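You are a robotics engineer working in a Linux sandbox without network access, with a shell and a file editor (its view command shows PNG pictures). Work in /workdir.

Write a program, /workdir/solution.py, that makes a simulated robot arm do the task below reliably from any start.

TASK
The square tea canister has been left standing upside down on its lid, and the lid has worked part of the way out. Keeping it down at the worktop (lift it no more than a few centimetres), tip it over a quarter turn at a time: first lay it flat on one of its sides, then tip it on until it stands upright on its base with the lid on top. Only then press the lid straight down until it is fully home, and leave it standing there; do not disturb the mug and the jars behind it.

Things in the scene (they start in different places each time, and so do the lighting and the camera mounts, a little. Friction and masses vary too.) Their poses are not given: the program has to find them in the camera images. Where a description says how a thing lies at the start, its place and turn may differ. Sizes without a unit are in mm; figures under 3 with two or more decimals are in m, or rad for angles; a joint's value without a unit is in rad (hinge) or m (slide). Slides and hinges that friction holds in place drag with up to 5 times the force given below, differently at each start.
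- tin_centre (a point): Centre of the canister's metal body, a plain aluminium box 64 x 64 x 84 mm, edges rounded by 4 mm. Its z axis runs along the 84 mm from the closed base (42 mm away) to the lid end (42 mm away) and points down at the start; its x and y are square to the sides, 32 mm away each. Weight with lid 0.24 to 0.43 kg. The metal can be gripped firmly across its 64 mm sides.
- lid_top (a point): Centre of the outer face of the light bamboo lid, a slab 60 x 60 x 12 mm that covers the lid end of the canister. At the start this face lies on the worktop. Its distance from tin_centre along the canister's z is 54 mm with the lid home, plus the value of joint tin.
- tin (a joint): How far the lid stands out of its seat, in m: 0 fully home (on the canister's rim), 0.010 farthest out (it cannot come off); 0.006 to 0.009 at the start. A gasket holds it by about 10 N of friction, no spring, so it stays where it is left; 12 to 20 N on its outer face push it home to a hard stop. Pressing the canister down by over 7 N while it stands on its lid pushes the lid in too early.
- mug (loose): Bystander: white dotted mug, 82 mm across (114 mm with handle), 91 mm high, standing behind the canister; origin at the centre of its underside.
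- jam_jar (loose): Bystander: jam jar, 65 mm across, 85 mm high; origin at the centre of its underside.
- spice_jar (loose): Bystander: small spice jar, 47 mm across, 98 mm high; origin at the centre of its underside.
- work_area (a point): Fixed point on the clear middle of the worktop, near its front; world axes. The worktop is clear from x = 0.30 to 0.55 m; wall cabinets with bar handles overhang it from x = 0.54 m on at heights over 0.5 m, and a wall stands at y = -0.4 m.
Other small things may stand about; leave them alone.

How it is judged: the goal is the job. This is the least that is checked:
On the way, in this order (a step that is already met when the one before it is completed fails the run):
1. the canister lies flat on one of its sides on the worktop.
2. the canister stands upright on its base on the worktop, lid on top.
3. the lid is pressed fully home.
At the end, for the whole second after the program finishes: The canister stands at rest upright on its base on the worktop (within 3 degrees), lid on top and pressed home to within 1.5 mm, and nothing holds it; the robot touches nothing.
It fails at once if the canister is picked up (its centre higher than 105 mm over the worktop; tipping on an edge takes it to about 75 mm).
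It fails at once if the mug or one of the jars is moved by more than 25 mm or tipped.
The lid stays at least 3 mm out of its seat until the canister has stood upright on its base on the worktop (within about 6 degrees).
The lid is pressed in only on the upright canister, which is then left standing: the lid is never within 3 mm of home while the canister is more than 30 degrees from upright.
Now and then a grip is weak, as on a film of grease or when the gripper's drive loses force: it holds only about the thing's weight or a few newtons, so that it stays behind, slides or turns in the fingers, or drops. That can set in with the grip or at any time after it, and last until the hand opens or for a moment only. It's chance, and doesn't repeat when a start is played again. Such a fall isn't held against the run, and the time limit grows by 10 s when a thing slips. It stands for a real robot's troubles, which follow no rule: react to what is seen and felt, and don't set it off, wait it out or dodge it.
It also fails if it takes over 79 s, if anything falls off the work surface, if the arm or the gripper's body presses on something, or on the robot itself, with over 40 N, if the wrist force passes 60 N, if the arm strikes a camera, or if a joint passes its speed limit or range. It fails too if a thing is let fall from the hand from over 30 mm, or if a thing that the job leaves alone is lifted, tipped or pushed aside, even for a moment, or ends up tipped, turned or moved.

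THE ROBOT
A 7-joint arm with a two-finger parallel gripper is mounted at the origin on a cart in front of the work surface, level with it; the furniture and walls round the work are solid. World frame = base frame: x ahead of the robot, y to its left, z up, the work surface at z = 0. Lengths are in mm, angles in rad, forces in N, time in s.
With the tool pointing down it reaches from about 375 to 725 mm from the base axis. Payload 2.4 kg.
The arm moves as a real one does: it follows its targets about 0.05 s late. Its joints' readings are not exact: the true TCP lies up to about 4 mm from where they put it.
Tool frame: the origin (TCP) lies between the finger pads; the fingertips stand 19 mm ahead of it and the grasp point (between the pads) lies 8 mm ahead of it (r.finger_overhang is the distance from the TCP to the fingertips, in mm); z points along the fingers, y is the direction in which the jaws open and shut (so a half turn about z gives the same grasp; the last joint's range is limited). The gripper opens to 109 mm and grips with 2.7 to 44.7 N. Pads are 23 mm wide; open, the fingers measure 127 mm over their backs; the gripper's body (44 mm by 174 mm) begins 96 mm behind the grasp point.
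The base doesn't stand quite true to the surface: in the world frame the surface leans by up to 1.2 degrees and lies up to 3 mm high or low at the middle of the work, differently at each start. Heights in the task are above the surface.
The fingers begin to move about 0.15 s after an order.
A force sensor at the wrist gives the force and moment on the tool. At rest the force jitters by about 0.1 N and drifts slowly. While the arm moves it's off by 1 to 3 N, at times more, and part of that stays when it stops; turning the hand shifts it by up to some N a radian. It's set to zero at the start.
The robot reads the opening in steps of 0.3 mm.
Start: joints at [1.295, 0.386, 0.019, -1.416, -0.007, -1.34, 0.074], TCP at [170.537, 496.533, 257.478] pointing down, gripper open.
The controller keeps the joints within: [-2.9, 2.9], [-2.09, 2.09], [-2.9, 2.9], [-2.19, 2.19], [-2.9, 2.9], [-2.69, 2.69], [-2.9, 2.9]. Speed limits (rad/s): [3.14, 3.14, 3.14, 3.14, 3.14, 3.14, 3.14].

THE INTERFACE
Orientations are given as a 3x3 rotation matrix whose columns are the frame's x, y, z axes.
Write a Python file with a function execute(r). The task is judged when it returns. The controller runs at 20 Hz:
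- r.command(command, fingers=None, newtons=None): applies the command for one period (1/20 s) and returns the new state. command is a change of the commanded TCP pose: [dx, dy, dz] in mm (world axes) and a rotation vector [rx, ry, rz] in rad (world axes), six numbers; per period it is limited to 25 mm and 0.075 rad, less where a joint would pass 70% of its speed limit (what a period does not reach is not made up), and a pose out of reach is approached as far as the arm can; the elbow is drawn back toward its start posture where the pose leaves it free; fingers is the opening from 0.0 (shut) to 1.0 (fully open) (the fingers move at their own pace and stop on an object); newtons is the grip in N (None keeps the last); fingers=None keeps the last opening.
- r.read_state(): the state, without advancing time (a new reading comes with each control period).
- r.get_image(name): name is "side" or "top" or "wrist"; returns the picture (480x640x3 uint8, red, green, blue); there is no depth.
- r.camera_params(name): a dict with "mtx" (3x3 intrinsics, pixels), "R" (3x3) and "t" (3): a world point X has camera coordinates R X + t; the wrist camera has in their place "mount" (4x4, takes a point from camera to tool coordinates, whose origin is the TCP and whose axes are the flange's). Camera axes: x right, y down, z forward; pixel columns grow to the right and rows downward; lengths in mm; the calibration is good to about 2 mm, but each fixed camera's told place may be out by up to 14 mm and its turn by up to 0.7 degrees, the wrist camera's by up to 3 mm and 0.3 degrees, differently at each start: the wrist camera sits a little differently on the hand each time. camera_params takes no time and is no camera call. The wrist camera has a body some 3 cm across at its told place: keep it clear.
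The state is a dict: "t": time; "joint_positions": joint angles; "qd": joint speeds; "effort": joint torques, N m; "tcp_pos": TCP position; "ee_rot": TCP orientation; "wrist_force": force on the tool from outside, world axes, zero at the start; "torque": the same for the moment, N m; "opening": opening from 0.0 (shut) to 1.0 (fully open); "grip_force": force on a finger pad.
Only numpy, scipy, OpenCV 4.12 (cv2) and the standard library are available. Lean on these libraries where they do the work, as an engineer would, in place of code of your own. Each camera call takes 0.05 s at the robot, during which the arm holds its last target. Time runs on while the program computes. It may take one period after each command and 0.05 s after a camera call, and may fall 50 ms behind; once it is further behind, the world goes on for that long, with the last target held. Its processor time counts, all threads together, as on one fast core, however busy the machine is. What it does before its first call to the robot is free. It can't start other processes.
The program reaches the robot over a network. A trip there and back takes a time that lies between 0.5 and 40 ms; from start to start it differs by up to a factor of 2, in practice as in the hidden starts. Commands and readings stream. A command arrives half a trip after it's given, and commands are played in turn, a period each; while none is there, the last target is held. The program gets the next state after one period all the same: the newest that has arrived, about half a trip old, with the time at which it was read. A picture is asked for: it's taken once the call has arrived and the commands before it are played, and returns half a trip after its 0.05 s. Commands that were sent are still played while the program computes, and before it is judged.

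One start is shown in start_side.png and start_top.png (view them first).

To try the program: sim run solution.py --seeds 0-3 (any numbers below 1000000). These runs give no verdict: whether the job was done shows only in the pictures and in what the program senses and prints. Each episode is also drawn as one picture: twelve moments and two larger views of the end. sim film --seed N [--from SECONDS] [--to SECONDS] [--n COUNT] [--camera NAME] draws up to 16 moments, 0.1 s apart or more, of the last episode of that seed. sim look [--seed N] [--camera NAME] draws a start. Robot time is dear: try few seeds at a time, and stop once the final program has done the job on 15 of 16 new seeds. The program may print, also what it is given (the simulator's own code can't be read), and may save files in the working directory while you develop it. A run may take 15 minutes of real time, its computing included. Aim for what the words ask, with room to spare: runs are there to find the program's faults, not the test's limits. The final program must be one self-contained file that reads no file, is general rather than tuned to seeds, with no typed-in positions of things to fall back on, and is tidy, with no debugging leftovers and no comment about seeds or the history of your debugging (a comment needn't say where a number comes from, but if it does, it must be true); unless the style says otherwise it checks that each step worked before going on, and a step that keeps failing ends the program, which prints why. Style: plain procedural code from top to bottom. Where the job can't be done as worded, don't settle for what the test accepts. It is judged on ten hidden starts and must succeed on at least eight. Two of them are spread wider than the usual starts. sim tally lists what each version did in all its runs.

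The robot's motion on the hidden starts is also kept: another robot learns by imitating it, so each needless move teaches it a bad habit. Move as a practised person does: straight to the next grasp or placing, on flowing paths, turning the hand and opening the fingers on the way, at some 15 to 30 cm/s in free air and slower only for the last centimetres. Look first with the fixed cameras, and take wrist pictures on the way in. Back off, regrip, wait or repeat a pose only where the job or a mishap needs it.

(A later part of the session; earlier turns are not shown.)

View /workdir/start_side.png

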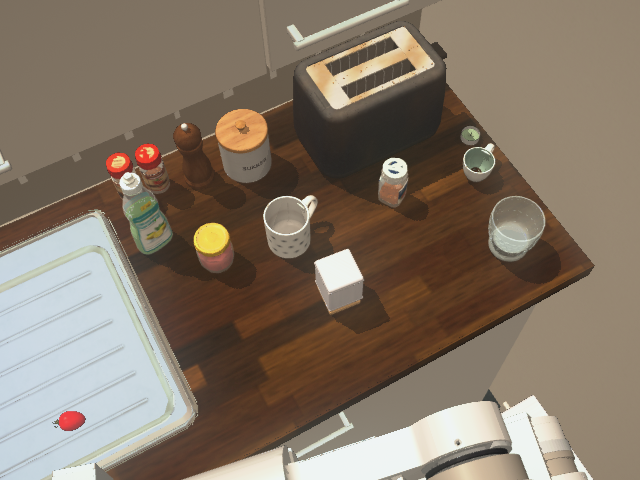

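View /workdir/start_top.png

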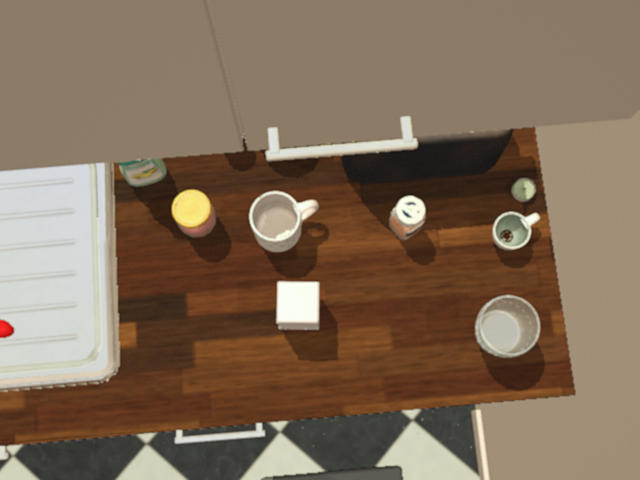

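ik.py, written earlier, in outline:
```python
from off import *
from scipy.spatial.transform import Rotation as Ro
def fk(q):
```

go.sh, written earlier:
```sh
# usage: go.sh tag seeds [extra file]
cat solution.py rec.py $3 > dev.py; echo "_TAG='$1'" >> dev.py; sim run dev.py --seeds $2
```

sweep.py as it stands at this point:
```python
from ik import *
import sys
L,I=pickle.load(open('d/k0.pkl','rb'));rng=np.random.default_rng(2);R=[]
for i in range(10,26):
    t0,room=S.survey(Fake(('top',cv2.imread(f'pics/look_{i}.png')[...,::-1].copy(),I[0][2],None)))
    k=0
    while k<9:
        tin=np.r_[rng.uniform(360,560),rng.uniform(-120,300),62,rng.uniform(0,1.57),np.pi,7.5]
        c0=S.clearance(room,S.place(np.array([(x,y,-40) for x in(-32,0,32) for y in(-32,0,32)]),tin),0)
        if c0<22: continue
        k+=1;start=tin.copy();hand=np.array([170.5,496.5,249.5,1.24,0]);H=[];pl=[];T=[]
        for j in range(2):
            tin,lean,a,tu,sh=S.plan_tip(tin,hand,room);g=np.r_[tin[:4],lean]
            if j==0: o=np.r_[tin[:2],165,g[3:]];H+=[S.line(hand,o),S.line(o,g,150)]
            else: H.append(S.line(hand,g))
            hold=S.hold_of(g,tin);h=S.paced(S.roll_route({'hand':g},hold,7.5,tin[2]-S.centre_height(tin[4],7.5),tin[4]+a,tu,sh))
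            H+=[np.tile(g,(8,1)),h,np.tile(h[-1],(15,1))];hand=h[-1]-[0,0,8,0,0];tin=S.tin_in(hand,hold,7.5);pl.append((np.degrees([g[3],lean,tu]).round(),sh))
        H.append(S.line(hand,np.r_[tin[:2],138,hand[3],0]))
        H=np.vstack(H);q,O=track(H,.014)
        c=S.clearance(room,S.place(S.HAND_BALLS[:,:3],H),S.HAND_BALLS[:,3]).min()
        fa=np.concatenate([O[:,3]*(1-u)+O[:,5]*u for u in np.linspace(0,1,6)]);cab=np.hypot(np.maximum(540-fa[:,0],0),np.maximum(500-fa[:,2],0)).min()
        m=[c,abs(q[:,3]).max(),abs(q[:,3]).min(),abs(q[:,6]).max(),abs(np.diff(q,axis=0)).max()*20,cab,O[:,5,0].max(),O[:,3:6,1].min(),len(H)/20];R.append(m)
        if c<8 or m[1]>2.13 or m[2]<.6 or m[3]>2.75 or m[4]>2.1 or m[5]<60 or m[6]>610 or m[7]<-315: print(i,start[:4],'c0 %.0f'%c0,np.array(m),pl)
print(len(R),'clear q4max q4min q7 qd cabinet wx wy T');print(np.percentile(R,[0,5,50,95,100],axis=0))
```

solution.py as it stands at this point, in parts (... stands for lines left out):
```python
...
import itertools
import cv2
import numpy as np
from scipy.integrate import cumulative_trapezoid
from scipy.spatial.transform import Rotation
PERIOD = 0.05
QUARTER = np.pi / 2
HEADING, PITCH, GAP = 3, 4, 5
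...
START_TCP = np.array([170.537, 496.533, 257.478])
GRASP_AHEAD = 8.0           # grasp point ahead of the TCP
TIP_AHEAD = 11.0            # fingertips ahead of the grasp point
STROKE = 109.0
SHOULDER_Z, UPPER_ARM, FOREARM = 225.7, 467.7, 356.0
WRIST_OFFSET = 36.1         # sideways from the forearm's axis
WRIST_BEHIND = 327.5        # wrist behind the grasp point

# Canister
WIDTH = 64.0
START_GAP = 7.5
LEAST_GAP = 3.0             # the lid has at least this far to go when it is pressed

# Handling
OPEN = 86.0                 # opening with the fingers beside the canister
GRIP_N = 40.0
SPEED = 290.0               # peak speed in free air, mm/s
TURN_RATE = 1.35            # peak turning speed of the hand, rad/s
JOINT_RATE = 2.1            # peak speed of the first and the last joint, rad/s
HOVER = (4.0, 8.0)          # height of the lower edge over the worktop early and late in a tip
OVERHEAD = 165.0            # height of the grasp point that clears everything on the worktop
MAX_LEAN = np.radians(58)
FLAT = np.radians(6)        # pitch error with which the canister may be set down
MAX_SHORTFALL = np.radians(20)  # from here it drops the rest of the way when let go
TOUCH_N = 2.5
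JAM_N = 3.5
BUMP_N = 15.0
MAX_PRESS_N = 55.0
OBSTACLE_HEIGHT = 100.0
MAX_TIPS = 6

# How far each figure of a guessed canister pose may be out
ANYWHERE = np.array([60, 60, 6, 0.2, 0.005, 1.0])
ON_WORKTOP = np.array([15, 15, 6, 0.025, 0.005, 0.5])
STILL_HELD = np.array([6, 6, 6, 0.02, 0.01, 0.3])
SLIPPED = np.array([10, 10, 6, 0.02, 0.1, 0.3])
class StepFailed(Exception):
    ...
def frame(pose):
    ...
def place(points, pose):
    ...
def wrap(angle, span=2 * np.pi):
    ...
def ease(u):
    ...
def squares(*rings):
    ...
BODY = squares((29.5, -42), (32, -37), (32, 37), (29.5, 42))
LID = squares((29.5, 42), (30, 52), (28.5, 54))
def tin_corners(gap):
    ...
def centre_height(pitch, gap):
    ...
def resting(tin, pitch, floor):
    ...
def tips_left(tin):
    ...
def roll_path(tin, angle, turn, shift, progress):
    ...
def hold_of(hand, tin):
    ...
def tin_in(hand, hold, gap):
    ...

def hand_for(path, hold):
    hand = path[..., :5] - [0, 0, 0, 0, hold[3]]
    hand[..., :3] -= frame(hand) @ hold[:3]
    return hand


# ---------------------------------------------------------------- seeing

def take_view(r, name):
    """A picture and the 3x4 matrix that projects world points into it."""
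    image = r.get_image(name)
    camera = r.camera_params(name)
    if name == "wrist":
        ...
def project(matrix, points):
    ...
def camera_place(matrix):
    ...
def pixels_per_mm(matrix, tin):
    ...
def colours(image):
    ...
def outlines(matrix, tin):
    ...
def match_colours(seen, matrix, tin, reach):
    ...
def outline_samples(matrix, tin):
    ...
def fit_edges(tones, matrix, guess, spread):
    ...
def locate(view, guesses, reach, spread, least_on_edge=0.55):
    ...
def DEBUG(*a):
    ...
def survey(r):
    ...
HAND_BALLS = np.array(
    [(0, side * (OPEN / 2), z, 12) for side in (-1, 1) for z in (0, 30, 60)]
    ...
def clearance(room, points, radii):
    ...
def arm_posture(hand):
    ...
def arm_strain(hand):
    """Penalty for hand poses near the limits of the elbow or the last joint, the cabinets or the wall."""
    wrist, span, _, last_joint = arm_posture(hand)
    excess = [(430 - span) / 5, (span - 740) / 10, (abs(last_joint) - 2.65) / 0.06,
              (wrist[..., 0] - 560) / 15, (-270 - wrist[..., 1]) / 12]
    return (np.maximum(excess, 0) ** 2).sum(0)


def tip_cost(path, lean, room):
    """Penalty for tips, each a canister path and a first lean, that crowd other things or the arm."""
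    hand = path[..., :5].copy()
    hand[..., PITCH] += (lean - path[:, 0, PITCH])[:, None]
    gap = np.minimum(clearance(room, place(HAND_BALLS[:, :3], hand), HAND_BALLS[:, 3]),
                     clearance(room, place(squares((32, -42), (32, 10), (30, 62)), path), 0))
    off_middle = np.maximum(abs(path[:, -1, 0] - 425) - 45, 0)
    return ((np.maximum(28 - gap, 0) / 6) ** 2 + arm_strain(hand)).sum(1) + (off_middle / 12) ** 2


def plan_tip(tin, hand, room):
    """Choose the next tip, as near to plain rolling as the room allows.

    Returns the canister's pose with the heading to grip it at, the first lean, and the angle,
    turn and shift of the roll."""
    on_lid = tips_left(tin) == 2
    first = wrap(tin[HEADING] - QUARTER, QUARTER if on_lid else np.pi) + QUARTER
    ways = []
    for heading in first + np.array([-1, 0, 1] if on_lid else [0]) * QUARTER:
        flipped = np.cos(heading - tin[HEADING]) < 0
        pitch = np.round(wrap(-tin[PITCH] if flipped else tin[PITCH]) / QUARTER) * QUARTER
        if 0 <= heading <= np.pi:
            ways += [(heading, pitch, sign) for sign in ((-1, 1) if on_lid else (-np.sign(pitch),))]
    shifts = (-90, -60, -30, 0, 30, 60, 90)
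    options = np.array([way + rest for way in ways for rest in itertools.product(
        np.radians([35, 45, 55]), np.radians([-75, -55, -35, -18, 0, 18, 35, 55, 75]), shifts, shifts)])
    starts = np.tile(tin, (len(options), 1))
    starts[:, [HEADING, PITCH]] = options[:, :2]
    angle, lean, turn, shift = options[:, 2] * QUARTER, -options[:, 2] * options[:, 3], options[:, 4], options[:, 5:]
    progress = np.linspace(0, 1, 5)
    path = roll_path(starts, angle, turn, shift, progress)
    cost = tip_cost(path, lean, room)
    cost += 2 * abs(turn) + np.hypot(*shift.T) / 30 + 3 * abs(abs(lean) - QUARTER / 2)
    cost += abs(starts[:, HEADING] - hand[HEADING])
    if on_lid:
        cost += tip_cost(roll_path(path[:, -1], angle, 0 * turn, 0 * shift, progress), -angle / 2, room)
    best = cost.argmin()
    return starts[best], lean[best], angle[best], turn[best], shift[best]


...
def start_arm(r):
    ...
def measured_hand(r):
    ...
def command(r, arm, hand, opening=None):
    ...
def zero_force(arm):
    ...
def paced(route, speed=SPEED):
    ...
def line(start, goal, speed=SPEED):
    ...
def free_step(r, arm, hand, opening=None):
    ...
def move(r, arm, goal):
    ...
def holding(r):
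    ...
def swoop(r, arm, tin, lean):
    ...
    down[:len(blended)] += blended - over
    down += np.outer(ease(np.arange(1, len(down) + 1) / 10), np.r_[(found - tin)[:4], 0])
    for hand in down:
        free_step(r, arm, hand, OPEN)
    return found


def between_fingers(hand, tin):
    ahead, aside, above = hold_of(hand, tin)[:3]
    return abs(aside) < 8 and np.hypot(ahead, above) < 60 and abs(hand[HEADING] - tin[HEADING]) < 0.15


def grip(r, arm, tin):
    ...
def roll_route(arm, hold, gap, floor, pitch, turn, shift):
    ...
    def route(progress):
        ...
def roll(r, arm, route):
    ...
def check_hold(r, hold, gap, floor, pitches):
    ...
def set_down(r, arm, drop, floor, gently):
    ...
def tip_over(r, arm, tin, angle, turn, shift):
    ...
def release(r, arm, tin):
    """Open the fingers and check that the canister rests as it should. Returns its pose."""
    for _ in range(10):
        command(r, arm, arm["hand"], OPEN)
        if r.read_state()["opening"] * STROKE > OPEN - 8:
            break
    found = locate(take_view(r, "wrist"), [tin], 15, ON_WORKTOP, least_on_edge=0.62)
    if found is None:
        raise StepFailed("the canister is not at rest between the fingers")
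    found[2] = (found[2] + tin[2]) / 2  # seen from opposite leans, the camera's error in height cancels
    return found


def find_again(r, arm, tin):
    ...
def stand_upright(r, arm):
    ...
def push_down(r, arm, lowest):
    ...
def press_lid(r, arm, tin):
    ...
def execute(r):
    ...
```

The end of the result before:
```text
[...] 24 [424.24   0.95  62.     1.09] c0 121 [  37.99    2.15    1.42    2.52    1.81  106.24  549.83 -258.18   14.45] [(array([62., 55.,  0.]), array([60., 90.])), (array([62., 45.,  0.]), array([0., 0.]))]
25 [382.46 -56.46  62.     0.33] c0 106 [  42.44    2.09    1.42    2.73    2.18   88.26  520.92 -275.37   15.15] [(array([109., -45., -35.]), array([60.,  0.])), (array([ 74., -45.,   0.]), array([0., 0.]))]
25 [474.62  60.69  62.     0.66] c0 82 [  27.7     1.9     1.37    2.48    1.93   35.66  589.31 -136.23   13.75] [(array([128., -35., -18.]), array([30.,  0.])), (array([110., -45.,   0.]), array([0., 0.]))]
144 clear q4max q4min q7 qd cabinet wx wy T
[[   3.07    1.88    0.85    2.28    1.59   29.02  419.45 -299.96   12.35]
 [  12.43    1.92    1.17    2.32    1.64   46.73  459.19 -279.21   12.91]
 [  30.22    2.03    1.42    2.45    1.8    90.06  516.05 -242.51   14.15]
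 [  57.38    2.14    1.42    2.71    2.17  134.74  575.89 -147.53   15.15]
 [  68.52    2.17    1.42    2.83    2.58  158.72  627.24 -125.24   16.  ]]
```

```bash
cd /workdir; python3 - <<'E'
from ik import *
L,I=pickle.load(open('d/k0.pkl','rb'))
cv2.imwrite('m.png',np.hstack([cv2.resize(I[0][1][60:220,220:500,::-1],None,fx=3.5,fy=3.5),cv2.resize(I[1][1][0:160,180:460,::-1],None,fx=3.5,fy=3.5)]))
for l in L[40:70:6]:
    O=fk(l[2]['joint_positions'])[3];fa=np.array([O[3]*(1-u)+O[5]*u for u in np.linspace(0,1,30)]);print(O[3],O[5],np.hypot(np.maximum(540-fa[:,0],0),np.maximum(500-fa[:,2],0)).min())
E
```

View /workdir/m.png

```text
[276.48 201.31 544.71] [583.53 350.06 436.88] 45.442797966164584
[306.04 198.25 518.57] [622.07 331.78 416.92] 53.96211741776962
[311.07 198.87 512.79] [628.32 331.04 413.19] 56.53852829068465
[310.28 199.94 512.9 ] [626.62 332.15 410.5 ] 58.662384093851585
[311.25 197.69 513.42] [620.39 316.61 378.05] 79.64990510349067
```

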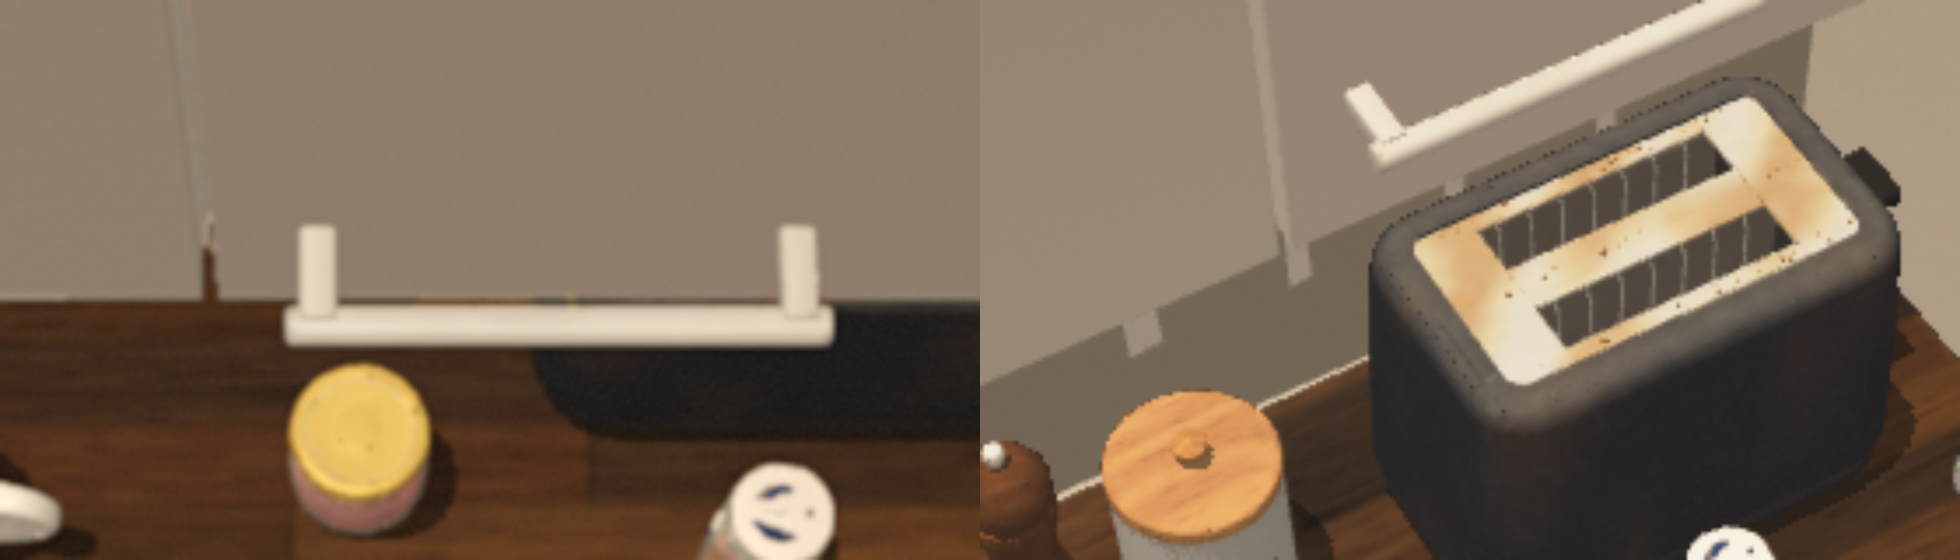

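```bash
cd /workdir; python3 - <<'E'
from ik import *
L,I=pickle.load(open('d/k0.pkl','rb'));A=view(I[0])[1];B=view(I[1])[1]
for a,b in (((286,328),(1377,158)),((317,228),(1356,92)),((212,299),(1290,250))):
    X=cv2.triangulatePoints(A,B,np.array([a[0]/3.5+220,a[1]/3.5+60]),np.array([(b[0]-980)/3.5+180,b[1]/3.5]));print(X[:3,0]/X[3,0])
E
```

```text
[566.95  42.17 523.72]
[599.37  32.82 522.15]
[597.16  67.77 460.13]
```

```bash
cd /workdir; python3 - <<'E'
s=open('/workdir/solution.py').read()
def rep(a,b):
    global s
    assert s.count(a)==1,a
    s=s.replace(a,b)
rep('''    excess = [(430 - span) / 5, (span - 740) / 10, (abs(last_joint) - 2.65) / 0.06,
              (wrist[..., 0] - 560) / 15, (-270 - wrist[..., 1]) / 12]
''','''    x, y, z = np.moveaxis(wrist, -1, 0)
    under = x - CABINET_X
    excess = [(430 - span) / 5, (span - 750) / 10, (abs(last_joint) - 2.65) / 0.06, (under - 50) / 15,
              np.minimum(under + 60, z + 0.35 * under + 65 - CABINET_Z) / 7,  # the forearm rises behind the wrist
              (WALL_Y + 130 - y) / 12]
''')
rep('''    return ((np.maximum(28 - gap, 0) / 6) ** 2 + arm_strain(hand)).sum(1) + (off_middle / 12) ** 2''',
'''    cost = ((np.maximum(28 - gap, 0) / 6) ** 2 + arm_strain(hand)).sum(1) + (off_middle / 12) ** 2
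    if from_above:
        hand[:, 0, 2] = OVERHEAD
        cost += arm_strain(hand[:, 0])
    return cost''')
rep("def tip_cost(path, lean, room):","def tip_cost(path, lean, room, from_above=False):")
rep("cost = tip_cost(path, lean, room)","cost = tip_cost(path, lean, room, from_above=not between_fingers(hand, tin))")
a=s.index('def between_fingers');b=s.index('def grip(')
bf=s[a:b];s=s[:a]+s[b:]
rep("# ---------------------------------------------------------------- seeing",bf.replace('abs(hand[HEADING] - tin[HEADING])','abs(hand[HEADING] - tin[HEADING])')+"# ---------------------------------------------------------------- seeing")
rep("# Canister\n","# Room\nCABINET_X, CABINET_Z = 540.0, 500.0\nWALL_Y = -400.0\nOBSTACLE_HEIGHT = 100.0     # of the mug and the jars\n\n# Canister\n")
rep("OBSTACLE_HEIGHT = 100.0\nMAX_TIPS","MAX_TIPS")
rep("JOINT_RATE = 2.1 ","JOINT_RATE = 1.9 ")
rep('''    found = locate(take_view(r, "wrist"), [tin], 15, ON_WORKTOP, least_on_edge=0.62)
''','''    found = locate(take_view(r, "wrist"), [tin], 15, ON_WORKTOP, least_on_edge=0.62)
    if np.linalg.norm((measured_hand(r) - arm["hand"])[:3]) > 3:  # the controller cut a command short
        arm["hand"] = measured_hand(r)
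''')
open('/workdir/solution.py','w').write(s)
E
sed -i 's/if c<8 or m\[1\]>2.13 or m\[2\]<.6 or m\[3\]>2.75 or m\[4\]>2.1 or m\[5\]<60 or m\[6\]>610/if c<8 or m[1]>2.15 or m[2]<.6 or m[3]>2.8 or m[4]>2.2 or m[5]<50 or m[6]>630/' sweep.py; OMP_NUM_THREADS=1 python3 sweep.py; sh go.sh e 30-35 | grep -v "loc n=1 \["
```

```text
10 [400.38 251.47  62.     1.07] c0 22 [   6.28    2.07    1.24    2.41    1.65   82.76  528.15 -137.27   15.15] [(array([61., 35., 55.]), array([0., 0.])), (array([116.,  45.,   0.]), array([0., 0.]))]
13 [552.37 -95.04  62.     0.33] c0 54 [  36.03    2.01    1.07    2.37    1.57   32.23  612.93 -272.87   16.15] [(array([109., -35.,   0.]), array([-60.,  30.])), (array([109., -45.,   0.]), array([0., 0.]))]
14 [401.   -11.72  62.     0.73] c0 135 [  25.29    2.16    1.42    2.72    1.96   74.97  555.62 -191.37   16.8 ] [(array([132., -45., -55.]), array([ 30., -30.])), (array([ 77., -45.,   0.]), array([0., 0.]))]
14 [552.11 178.41  62.     1.16] c0 42 [   3.21    1.97    1.42    2.19    1.6    90.79  580.89 -107.68   13.9 ] [(array([ 66., -35.,  55.]), array([-90., -90.])), (array([121., -45.,   0.]), array([  0., -60.]))]
18 [527.49  26.51  62.     1.33] c0 66 [  27.35    2.15    1.33    2.5     1.64   63.51  585.83 -256.97   15.8 ] [(array([ 76.,  45., -18.]), array([-30.,  60.])), (array([58., 45.,  0.]), array([0., 0.]))]
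19 [456.43 156.84  62.     0.86] c0 126 [  40.78    2.03    1.19    2.42    1.61   45.77  579.69 -221.89   15.5 ] [(array([49., 35., 55.]), array([0., 0.])), (array([104.,  45.,   0.]), array([0., 0.]))]
19 [522.82 265.38  62.     1.28] c0 22 [   7.34    2.09    0.85    2.51    1.62   44.31  576.3  -228.72   15.4 ] [(array([73., 35.,  0.]), array([-30., -90.])), (array([73., 45.,  0.]), array([0., 0.]))]
20 [433.5  253.83  62.     0.51] c0 22 [   5.34    1.96    1.42    2.4     1.59   95.73  496.03 -188.01   13.3 ] [(array([119.,  35., -18.]), array([-30., -60.])), (array([101.,  45.,   0.]), array([0., 0.]))]
20 [534.04  53.01  62.     1.22] c0 26 [   3.07    2.01    1.42    2.52    1.94  113.95  510.88 -199.38   13.9 ] [(array([ 70., -55.,  35.]), array([-90., -60.])), (array([105., -45.,   0.]), array([0., 0.]))]
21 [483.56 151.31  62.     1.07] c0 77 [  32.94    2.06    1.19    2.51    1.61   46.57  573.6  -231.68   15.35] [(array([61., 35., 18.]), array([0., 0.])), (array([79., 45.,  0.]), array([0., 0.]))]
22 [364.96 -99.57  62.     1.03] c0 69 [  28.02    2.17    1.42    2.56    2.58   99.29  497.66 -262.36   15.3 ] [(array([ 59., -35.,  18.]), array([30.,  0.])), (array([ 77., -45.,   0.]), array([0., 0.]))]
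23 [510.46 227.37  62.     1.29] c0 54 [  26.58    1.92    1.03    2.35    1.56   49.48  561.82 -202.77   14.05] [(array([74., 35., 18.]), array([-30., -30.])), (array([92., 45.,  0.]), array([0., 0.]))]
23 [509.27  65.79  62.     0.07] c0 68 [  34.85    2.15    1.42    2.5     1.64  105.56  579.72 -253.9    15.35] [(array([ 94.,  45., -35.]), array([-30.,  30.])), (array([59., 45.,  0.]), array([0., 0.]))]
23 [441.82 -69.27  62.     0.71] c0 70 [  29.8     2.12    1.34    2.7     1.91   47.61  564.22 -211.78   16.85] [(array([131., -35., -55.]), array([0., 0.])), (array([ 76., -45.,   0.]), array([0., 0.]))]
25 [474.62  60.69  62.     0.66] c0 82 [  27.7     1.9     1.37    2.48    1.93   35.66  589.31 -137.85   14.45] [(array([128., -35., -18.]), array([30.,  0.])), (array([110., -45.,   0.]), array([0., 0.]))]
144 clear q4max q4min q7 qd cabinet wx wy T
[[   3.07    1.88    0.85    2.19    1.46   32.23  419.5  -299.96   12.8 ]
 [  11.74    1.92    1.19    2.31    1.56   51.99  459.19 -279.48   13.61]
 [  30.47    2.03    1.42    2.45    1.65   90.57  515.77 -247.17   14.9 ]
 [  56.24    2.14    1.42    2.71    2.01  134.74  582.1  -141.15   16.  ]
 [  68.52    2.17    1.42    2.73    2.58  158.72  612.93 -107.68   16.85]]
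seed 30: ran (18.53 s, 0.5 s of it while the program computed)
  peaks (forces smoothed over 0.04 s; joint_speed as a share of its limit): {'wrist_N': 24.66, 'joint_speed': 0.62}
  printed:
    log e_117579
      loc n=30 [488.26 141.09  62.1    0.36   3.14   7.5 ]  [1.   0.98]
      plan [111.  35. -90. -18.] [-90.   0.]
    The canister lies on its side.
      plan [ 93.  45. -90.   0.] [0. 0.]
    The canister stands on its base.
    The lid went in 8.6 mm, with 25 N at the end.
    Done: the canister stands upright with its lid home.
seed 31: ran (19.97 s, 0.48 s of it while the program computed)
  peaks (forces smoothed over 0.04 s; joint_speed as a share of its limit): {'wrist_N': 26.49, 'joint_speed': 0.56}
  printed:
    log e_631150
      loc n=30 [503.31 -17.74  61.8    0.11   3.14   7.5 ]  [1.   0.95]
      plan [ 96. -35.  90.  18.] [-30.   0.]
    The canister lies on its side.
      plan [115. -45.  90.   0.] [0. 0.]
    The canister stands on its base.
    The lid went in 8.3 mm, with 26 N at the end.
    Done: the canister stands upright with its lid home.
seed 32: ran (18.51 s, 0.48 s of it while the program computed)
  peaks (forces smoothed over 0.04 s; joint_speed as a share of its limit): {'wrist_N': 23.64, 'joint_speed': 0.57}
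  printed:
    log e_389532
      loc n=30 [535.9  155.5   61.92   1.6    3.14   7.5 ]  [1.   0.96]
      plan [ 91.  35. -90.   0.] [-90.   0.]
    The canister lies on its side.
      plan [ 94.  45. -90.   0.] [0. 0.]
    The canister stands on its base.
    The lid went in 6.7 mm, with 24 N at the end.
    Done: the canister stands upright with its lid home.
seed 33: ran (18.07 s, 0.5 s of it while the program computed)
  peaks (forces smoothed over 0.04 s; joint_speed as a share of its limit): {'wrist_N': 24.6, 'joint_speed': 0.6}
  printed:
    log e_199157
      loc n=30 [542.42  39.49  62.08   1.47   3.14   7.5 ]  [1.   0.96]
      plan [ 84.  55. -90.   0.] [-90.  90.]
    The canister lies on its side.
      plan [ 84.  45. -90.   0.] [0. 0.]
    The canister stands on its base.
    The lid went in 8.0 mm, with 25 N at the end.
    Done: the canister stands upright with its lid home.
seed 34: ran (1.57 s, 0.23 s of it while the program computed)
  peaks (forces smoothed over 0.04 s; joint_speed as a share of its limit): {'wrist_N': 0.13, 'joint_speed': 0.0}
  printed:
    log e_222369
      loc n=30 None  [0.16 1.  ]
    Stopped: the canister is not to be seen on the worktop.
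seed 35: stopped at 2.92 s: the arm or the gripper's body pressed on something with over 40 N (arm wrist1 on wall_cab_e_c0) (2.92 s, 0.42 s of it while the program computed)
  peaks (forces smoothed over 0.04 s; joint_speed as a share of its limit): {'wrist_N': 6.7, 'joint_speed': 0.56}
  printed:
    log e_146968
      loc n=30 [518.27   1.36  61.55   0.53   3.14   7.5 ]  [0.88 0.96]
      plan [120. -35.  90. -18.] [-90.  30.]
seed 30 drawn, picture: /workdir/pics/film_22_30.png
seed 31 drawn, picture: /workdir/pics/film_22_31.png
seed 32 drawn, picture: /workdir/pics/film_22_32.png
seed 33 drawn, picture: /workdir/pics/film_22_33.png
seed 35 drawn, picture: /workdir/pics/film_22_35.png
6 run
```

```bash
cd /workdir; ls d; python3 - <<'E'
from ik import *
L,I=pickle.load(open('d/e_222369.pkl','rb'));log=[];S.DEBUG=lambda *a:log.append(a)
try:S.survey(Fake(I[0]))
except Exception as e:print(e)
for a in log:print(a[0],a[1],np.round(a[2:],2))
im=I[0][1];c=S.colours(im);print(im[300:330:6,250:400:15].reshape(-1,3)[:10])
cv2.imwrite('m.png',np.hstack([im[...,::-1],np.dstack([(c[...,0]+1)*127,c[...,0]*0,(c[...,1]+1)*127]).astype('u1')]))
try:
  L,I=pickle.load(open('d/e_146968.pkl','rb'))
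  for l in L[-24::2]:
    s=l[2];O=fk(s['joint_positions'])[3];print('%.2f'%s['t'],S.measured_hand(Fake((0,0,0,s))),s['joint_positions'],O[3],O[5],s['effort'][:4])
except Exception as e:print(e)
E
```

View /workdir/m.png

View /workdir/pics/film_22_35.png

```text
A_015511.pkl
B_064384.pkl
C_648650.pkl
D_041509.pkl
a_421893.pkl
b_129586.pkl
b_173376.pkl
b_249053.pkl
b_439155.pkl
c_249053.pkl
c_338788.pkl
c_438575.pkl
c_615281.pkl
e_117579.pkl
e_146968.pkl
e_199157.pkl
e_222369.pkl
e_389532.pkl
e_631150.pkl
k0.pkl
p1799216890.04.pkl
p1799216890.07.pkl
the canister is not to be seen on the worktop
[ 440.   -100.     61.5     0.      3.14    7.5 ] [ 440.   -100.     61.5     0.      3.14    7.5 ] [ 0.  -1.  -1.3 -1.3]
[375.63 401.79  61.76   0.     3.14   7.5 ] [375.63 401.79  61.76   0.     3.14   7.5 ] [0.   0.94 0.81 0.81]
[461.59 139.02  61.57   0.     3.14   7.5 ] [452.08 134.15  61.58   0.01   3.14   7.5 ] [0.16 1.   0.7  1.03]
[375.59 400.24  61.76   0.16   3.14   7.5 ] [375.1  403.3   61.77   0.16   3.14   7.5 ] [0.01 0.95 0.67 0.68]
[374.16 404.86  61.77   1.41   3.14   7.5 ] [370.27 400.44  61.76   1.41   3.14   7.5 ] [0.03 0.91 0.57 0.62]
[463.17 139.01  61.57   1.41   3.14   7.5 ] [455.92 142.94  61.57   1.43   3.14   7.5 ] [0.12 0.99 0.6  0.84]
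[490.29 141.89  61.62   0.16   3.14   7.5 ] [492.43 142.24  61.62   0.16   3.14   7.5 ] [0.05 0.97 0.6  0.7 ]
[383.6  352.25  61.6    0.31   3.14   7.5 ] [378.38 347.83  61.55   0.32   3.14   7.5 ] [0.13 0.93 0.52 0.77]
[485.5  141.94  61.61   0.31   3.14   7.5 ] [487.56 136.17  61.6    0.31   3.14   7.5 ] [0.07 0.96 0.52 0.65]
[[ 95  74  64]
 [ 95  70  56]
 [ 88  61  43]
 [107  62  37]
 [105  60  33]
 [106  60  34]
 [106  60  32]
 [ 99  56  30]
 [108  61  33]
 [101  57  30]]
1.73 [280.82 338.04 223.38   1.51  -0.19] [ 0.96  0.15 -0.1  -1.82  0.16 -1.02 -0.73] [ 36.72  53.39 688.89] [277.95 274.89 544.74] [ -2.13 -15.83  -1.43   6.68]
1.82 [296.34 315.96 219.64   1.55  -0.22] [ 0.89  0.15 -0.12 -1.84  0.21 -1.01 -0.88] [ 37.45  47.28 689.52] [295.8  243.95 539.14] [ -2.18 -15.18  -1.39   6.67]
1.93 [312.3  293.41 216.5    1.59  -0.25] [ 0.81  0.15 -0.14 -1.86  0.26 -1.   -1.05] [ 40.03  43.38 689.7 ] [314.37 212.05 533.75] [-2.35 -6.57 -1.3   6.72]
2.02 [328.86 270.37 213.27   1.63  -0.28] [ 0.72  0.15 -0.16 -1.86  0.32 -1.01 -1.22] [ 45.88  42.05 689.31] [333.97 180.01 528.04] [-2.3  -7.27 -1.44  7.51]
2.12 [343.96 245.41 208.     1.68  -0.3 ] [ 0.63  0.17 -0.17 -1.86  0.37 -1.03 -1.39] [ 56.15  42.72 688.14] [354.25 147.93 520.51] [-2.19 -7.96 -1.29 10.12]
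2.23 [359.9  222.42 203.95   1.72  -0.33] [ 0.54  0.2  -0.18 -1.84  0.41 -1.07 -1.55] [ 70.7   43.77 686.05] [375.59 116.69 513.54] [-2.17 -8.52 -1.42  9.74]
2.33 [376.75 199.64 199.99   1.75  -0.36] [ 0.44  0.24 -0.18 -1.81  0.45 -1.1  -1.7 ] [ 89.05  43.8  682.86] [397.5   86.03 506.48] [-2.31 -9.47 -1.11  9.68]
2.42 [393.23 176.25 196.11   1.79  -0.39] [ 0.35  0.28 -0.18 -1.78  0.48 -1.15 -1.83] [110.16  41.74 678.42] [419.69  55.58 499.43] [ -1.88 -10.54   0.05   9.5 ]
2.52 [408.63 154.13 192.31   1.83  -0.41] [ 0.26  0.32 -0.17 -1.74  0.5  -1.2  -1.94] [133.01  37.15 672.63] [441.86  26.83 492.24] [ -1.92 -11.67  -0.08   9.37]
2.62 [423.54 132.8  188.65   1.87  -0.44] [ 0.18  0.37 -0.16 -1.69  0.51 -1.25 -2.04] [156.34  29.95 665.55] [463.82  -0.5  485.09] [ -1.81 -12.88  -0.14   9.26]
2.73 [437.82 112.42 185.17   1.9   -0.46] [ 0.11  0.41 -0.14 -1.64  0.51 -1.3  -2.12] [179.13  20.53 657.29] [485.27 -26.27 478.05] [ -1.71 -14.1   -0.14   9.22]
2.83 [451.43  93.53 181.99   1.93  -0.49] [ 0.04  0.46 -0.12 -1.59  0.51 -1.35 -2.18] [200.66   9.47 648.08] [505.92 -50.23 471.19] [ -1.67 -15.27  -0.23   9.16]
```

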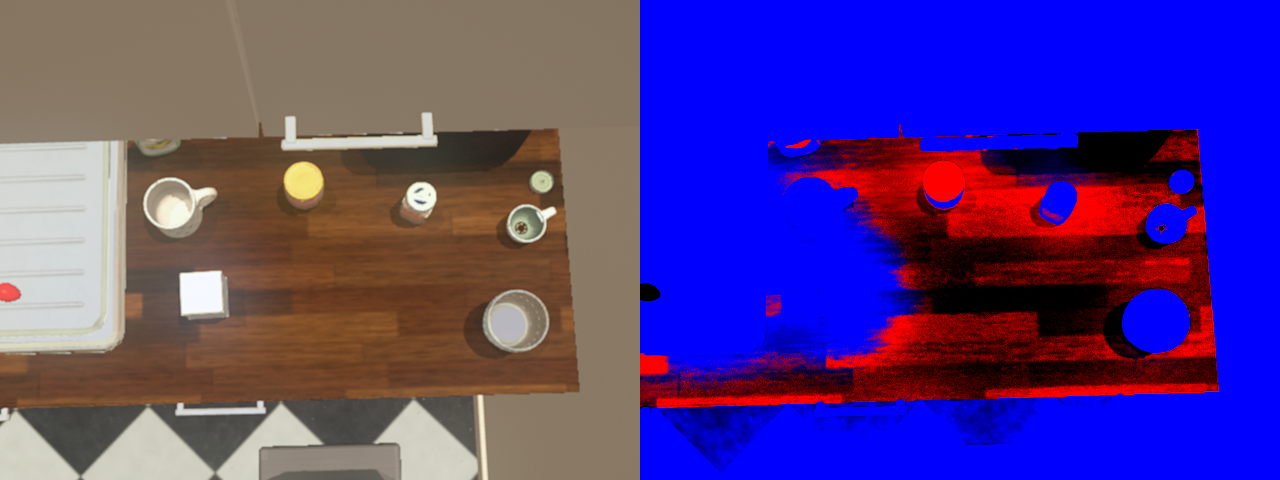

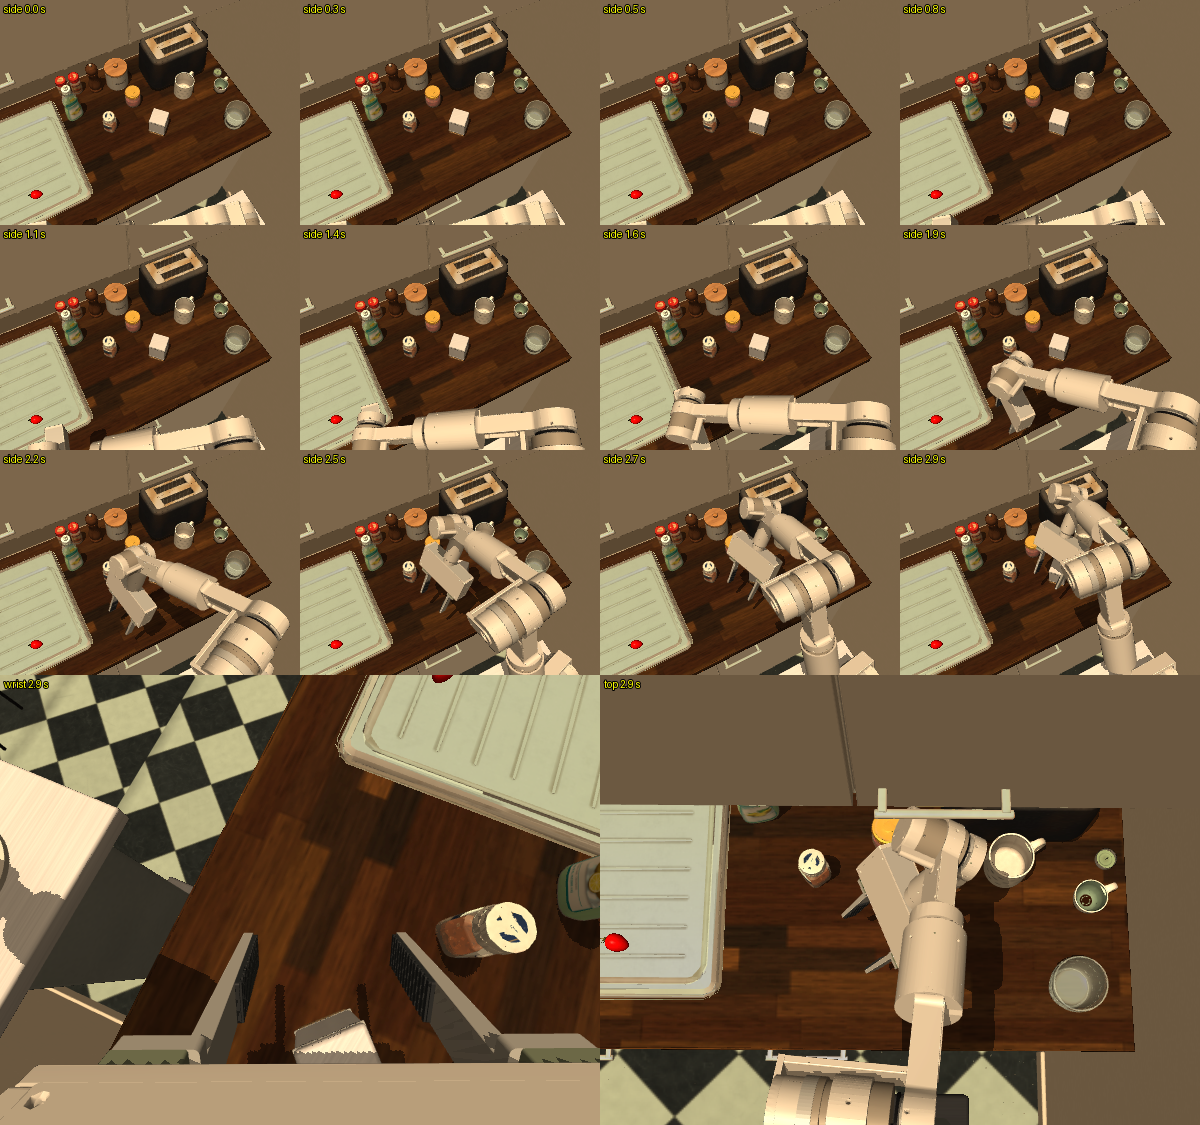

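```bash
cd /workdir; mkdir -p tops; for s in $(seq 30 99); do f=$(sim look --seed $s --camera top | awk '{print $2}'); mv $f tops/$s.png; done; for i in $(seq 10 25); do cp pics/look_$i.png tops/$((i-2)).png; done
python3 - <<'E'
from ik import *
import glob
L,I=pickle.load(open('d/e_146968.pkl','rb'))
for l in L[-3:]:
    s=l[2];p,R,J,O=fk(s['joint_positions']);y5=-J[3:,5];print(s['t'],O[5],y5,O[5]+96*y5,s['effort'][:5])
# closest housing positions in runs that did not collide
for f in sorted(glob.glob('d/[a-eA-D]_*.pkl'))+['d/k0.pkl']:
    L,I=pickle.load(open(f,'rb'));P=[]
    for l in L[::2]:
        p,R,J,O=fk(l[2]['joint_positions']);P+=[O[5]-96*J[3:,5],O[5]+20*J[3:,5]]
    if P: P=np.array(P);d=np.hypot(np.maximum(600-P[:,0],0),np.maximum(540-P[:,2],0));print(f,P[d.argmin()],'ymin %.0f'%P[:,1].min())
from data import D
M=[];B=[]
for n,rec,t in D:
    v=view(rec);t=S.locate(v,[t],15,S.ON_WORKTOP);lab=np.zeros(v[0].shape[:2],'u1')
    for ch,_,o in S.outlines(v[1],t):cv2.fillConvexPoly(lab,o.astype('i4'),ch+1)
    for k,T in((1,M),(2,B)):
        m=cv2.erode((lab==k).astype('u1'),np.ones((7,7)))>0
        if m.sum()>800:p=v[0][m].astype(float)+1;T.append(np.r_[np.percentile(p[:,1]/p[:,0],25),np.median(p[:,2]/p[:,1]),np.percentile(p[:,1],25)])
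print(np.percentile(M,[0,10,50,90,100],axis=0));print(np.percentile(B,[0,10,50,90,100],axis=0))
fs=sorted(glob.glob('tops/*.png'));W=[]
for f in fs:
    im=cv2.imread(f)[250:380,150:450];W.append(np.percentile(cv2.medianBlur(im,9)[...,0],75))
o=np.argsort(W);sel=[fs[i] for i in list(o[-8:])+list(o[:4])];print(sel)
cv2.imwrite('m.png',np.vstack([np.hstack([cv2.imread(f)[110:430,80:600] for f in sel[i:i+4]]) for i in (0,4,8)]))
E
```

View /workdir/m.png

```text
2.775 [495.7  -38.51 474.57] [0.26 0.89 0.38] [520.82  46.46 511.49] [ -1.68 -14.67  -0.24   9.15   0.09]
2.825 [505.92 -50.23 471.19] [0.28 0.88 0.39] [532.54  34.27 508.18] [ -1.67 -15.27  -0.23   9.16   0.11]
2.875 [515.87 -61.51 467.89] [0.29 0.88 0.39] [543.73  22.57 504.92] [ -1.64 -15.84  -0.25   9.14   0.11]
d/A_015511.pkl [560.09 320.49 463.  ] ymin -253
d/B_064384.pkl [483.09  16.66 435.76] ymin -197
d/C_648650.pkl [500.66  94.4  464.08] ymin -265
d/D_041509.pkl [552.87 -72.6  473.94] ymin -239
d/a_421893.pkl [556.19 216.75 451.52] ymin -351
d/b_129586.pkl [540.16 411.9  454.86] ymin -199
d/b_173376.pkl [528.06 262.24 429.82] ymin -268
d/b_249053.pkl [ 552.87 -169.46  484.21] ymin -256
d/b_439155.pkl [483.6   -0.47 438.69] ymin -257
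d/c_249053.pkl [ 558.37 -169.37  483.08] ymin -256
d/c_338788.pkl [ 537.13 -185.86  477.6 ] ymin -286
d/c_438575.pkl [473.57  -8.4  443.56] ymin -258
d/c_615281.pkl [457.9   50.03 466.34] ymin -266
d/e_117579.pkl [479.33 -30.06 430.1 ] ymin -255
d/e_146968.pkl [532.54  34.27 508.18] ymin -68
d/e_199157.pkl [513.89 344.03 426.54] ymin -276
d/e_389532.pkl [531.2  337.94 450.88] ymin -270
d/e_631150.pkl [ 562.5  -120.75  481.99] ymin -227
d/k0.pkl [545.78 119.03 480.64] ymin -191
[[  0.88   0.81  93.  ]
 [  0.9    0.83 114.2 ]
 [  0.92   0.86 198.  ]
 [  0.96   0.93 238.  ]
 [  1.     1.   256.  ]]
[[  0.69   0.53  63.  ]
 [  0.7    0.53  91.  ]
 [  0.73   0.56 140.  ]
 [  0.9    0.58 225.9 ]
 [  0.93   0.88 234.  ]]
['tops/36.png', 'tops/79.png', 'tops/93.png', 'tops/83.png', 'tops/54.png', 'tops/42.png', 'tops/15.png', 'tops/34.png', 'tops/11.png', 'tops/56.png', 'tops/50.png', 'tops/45.png']
```

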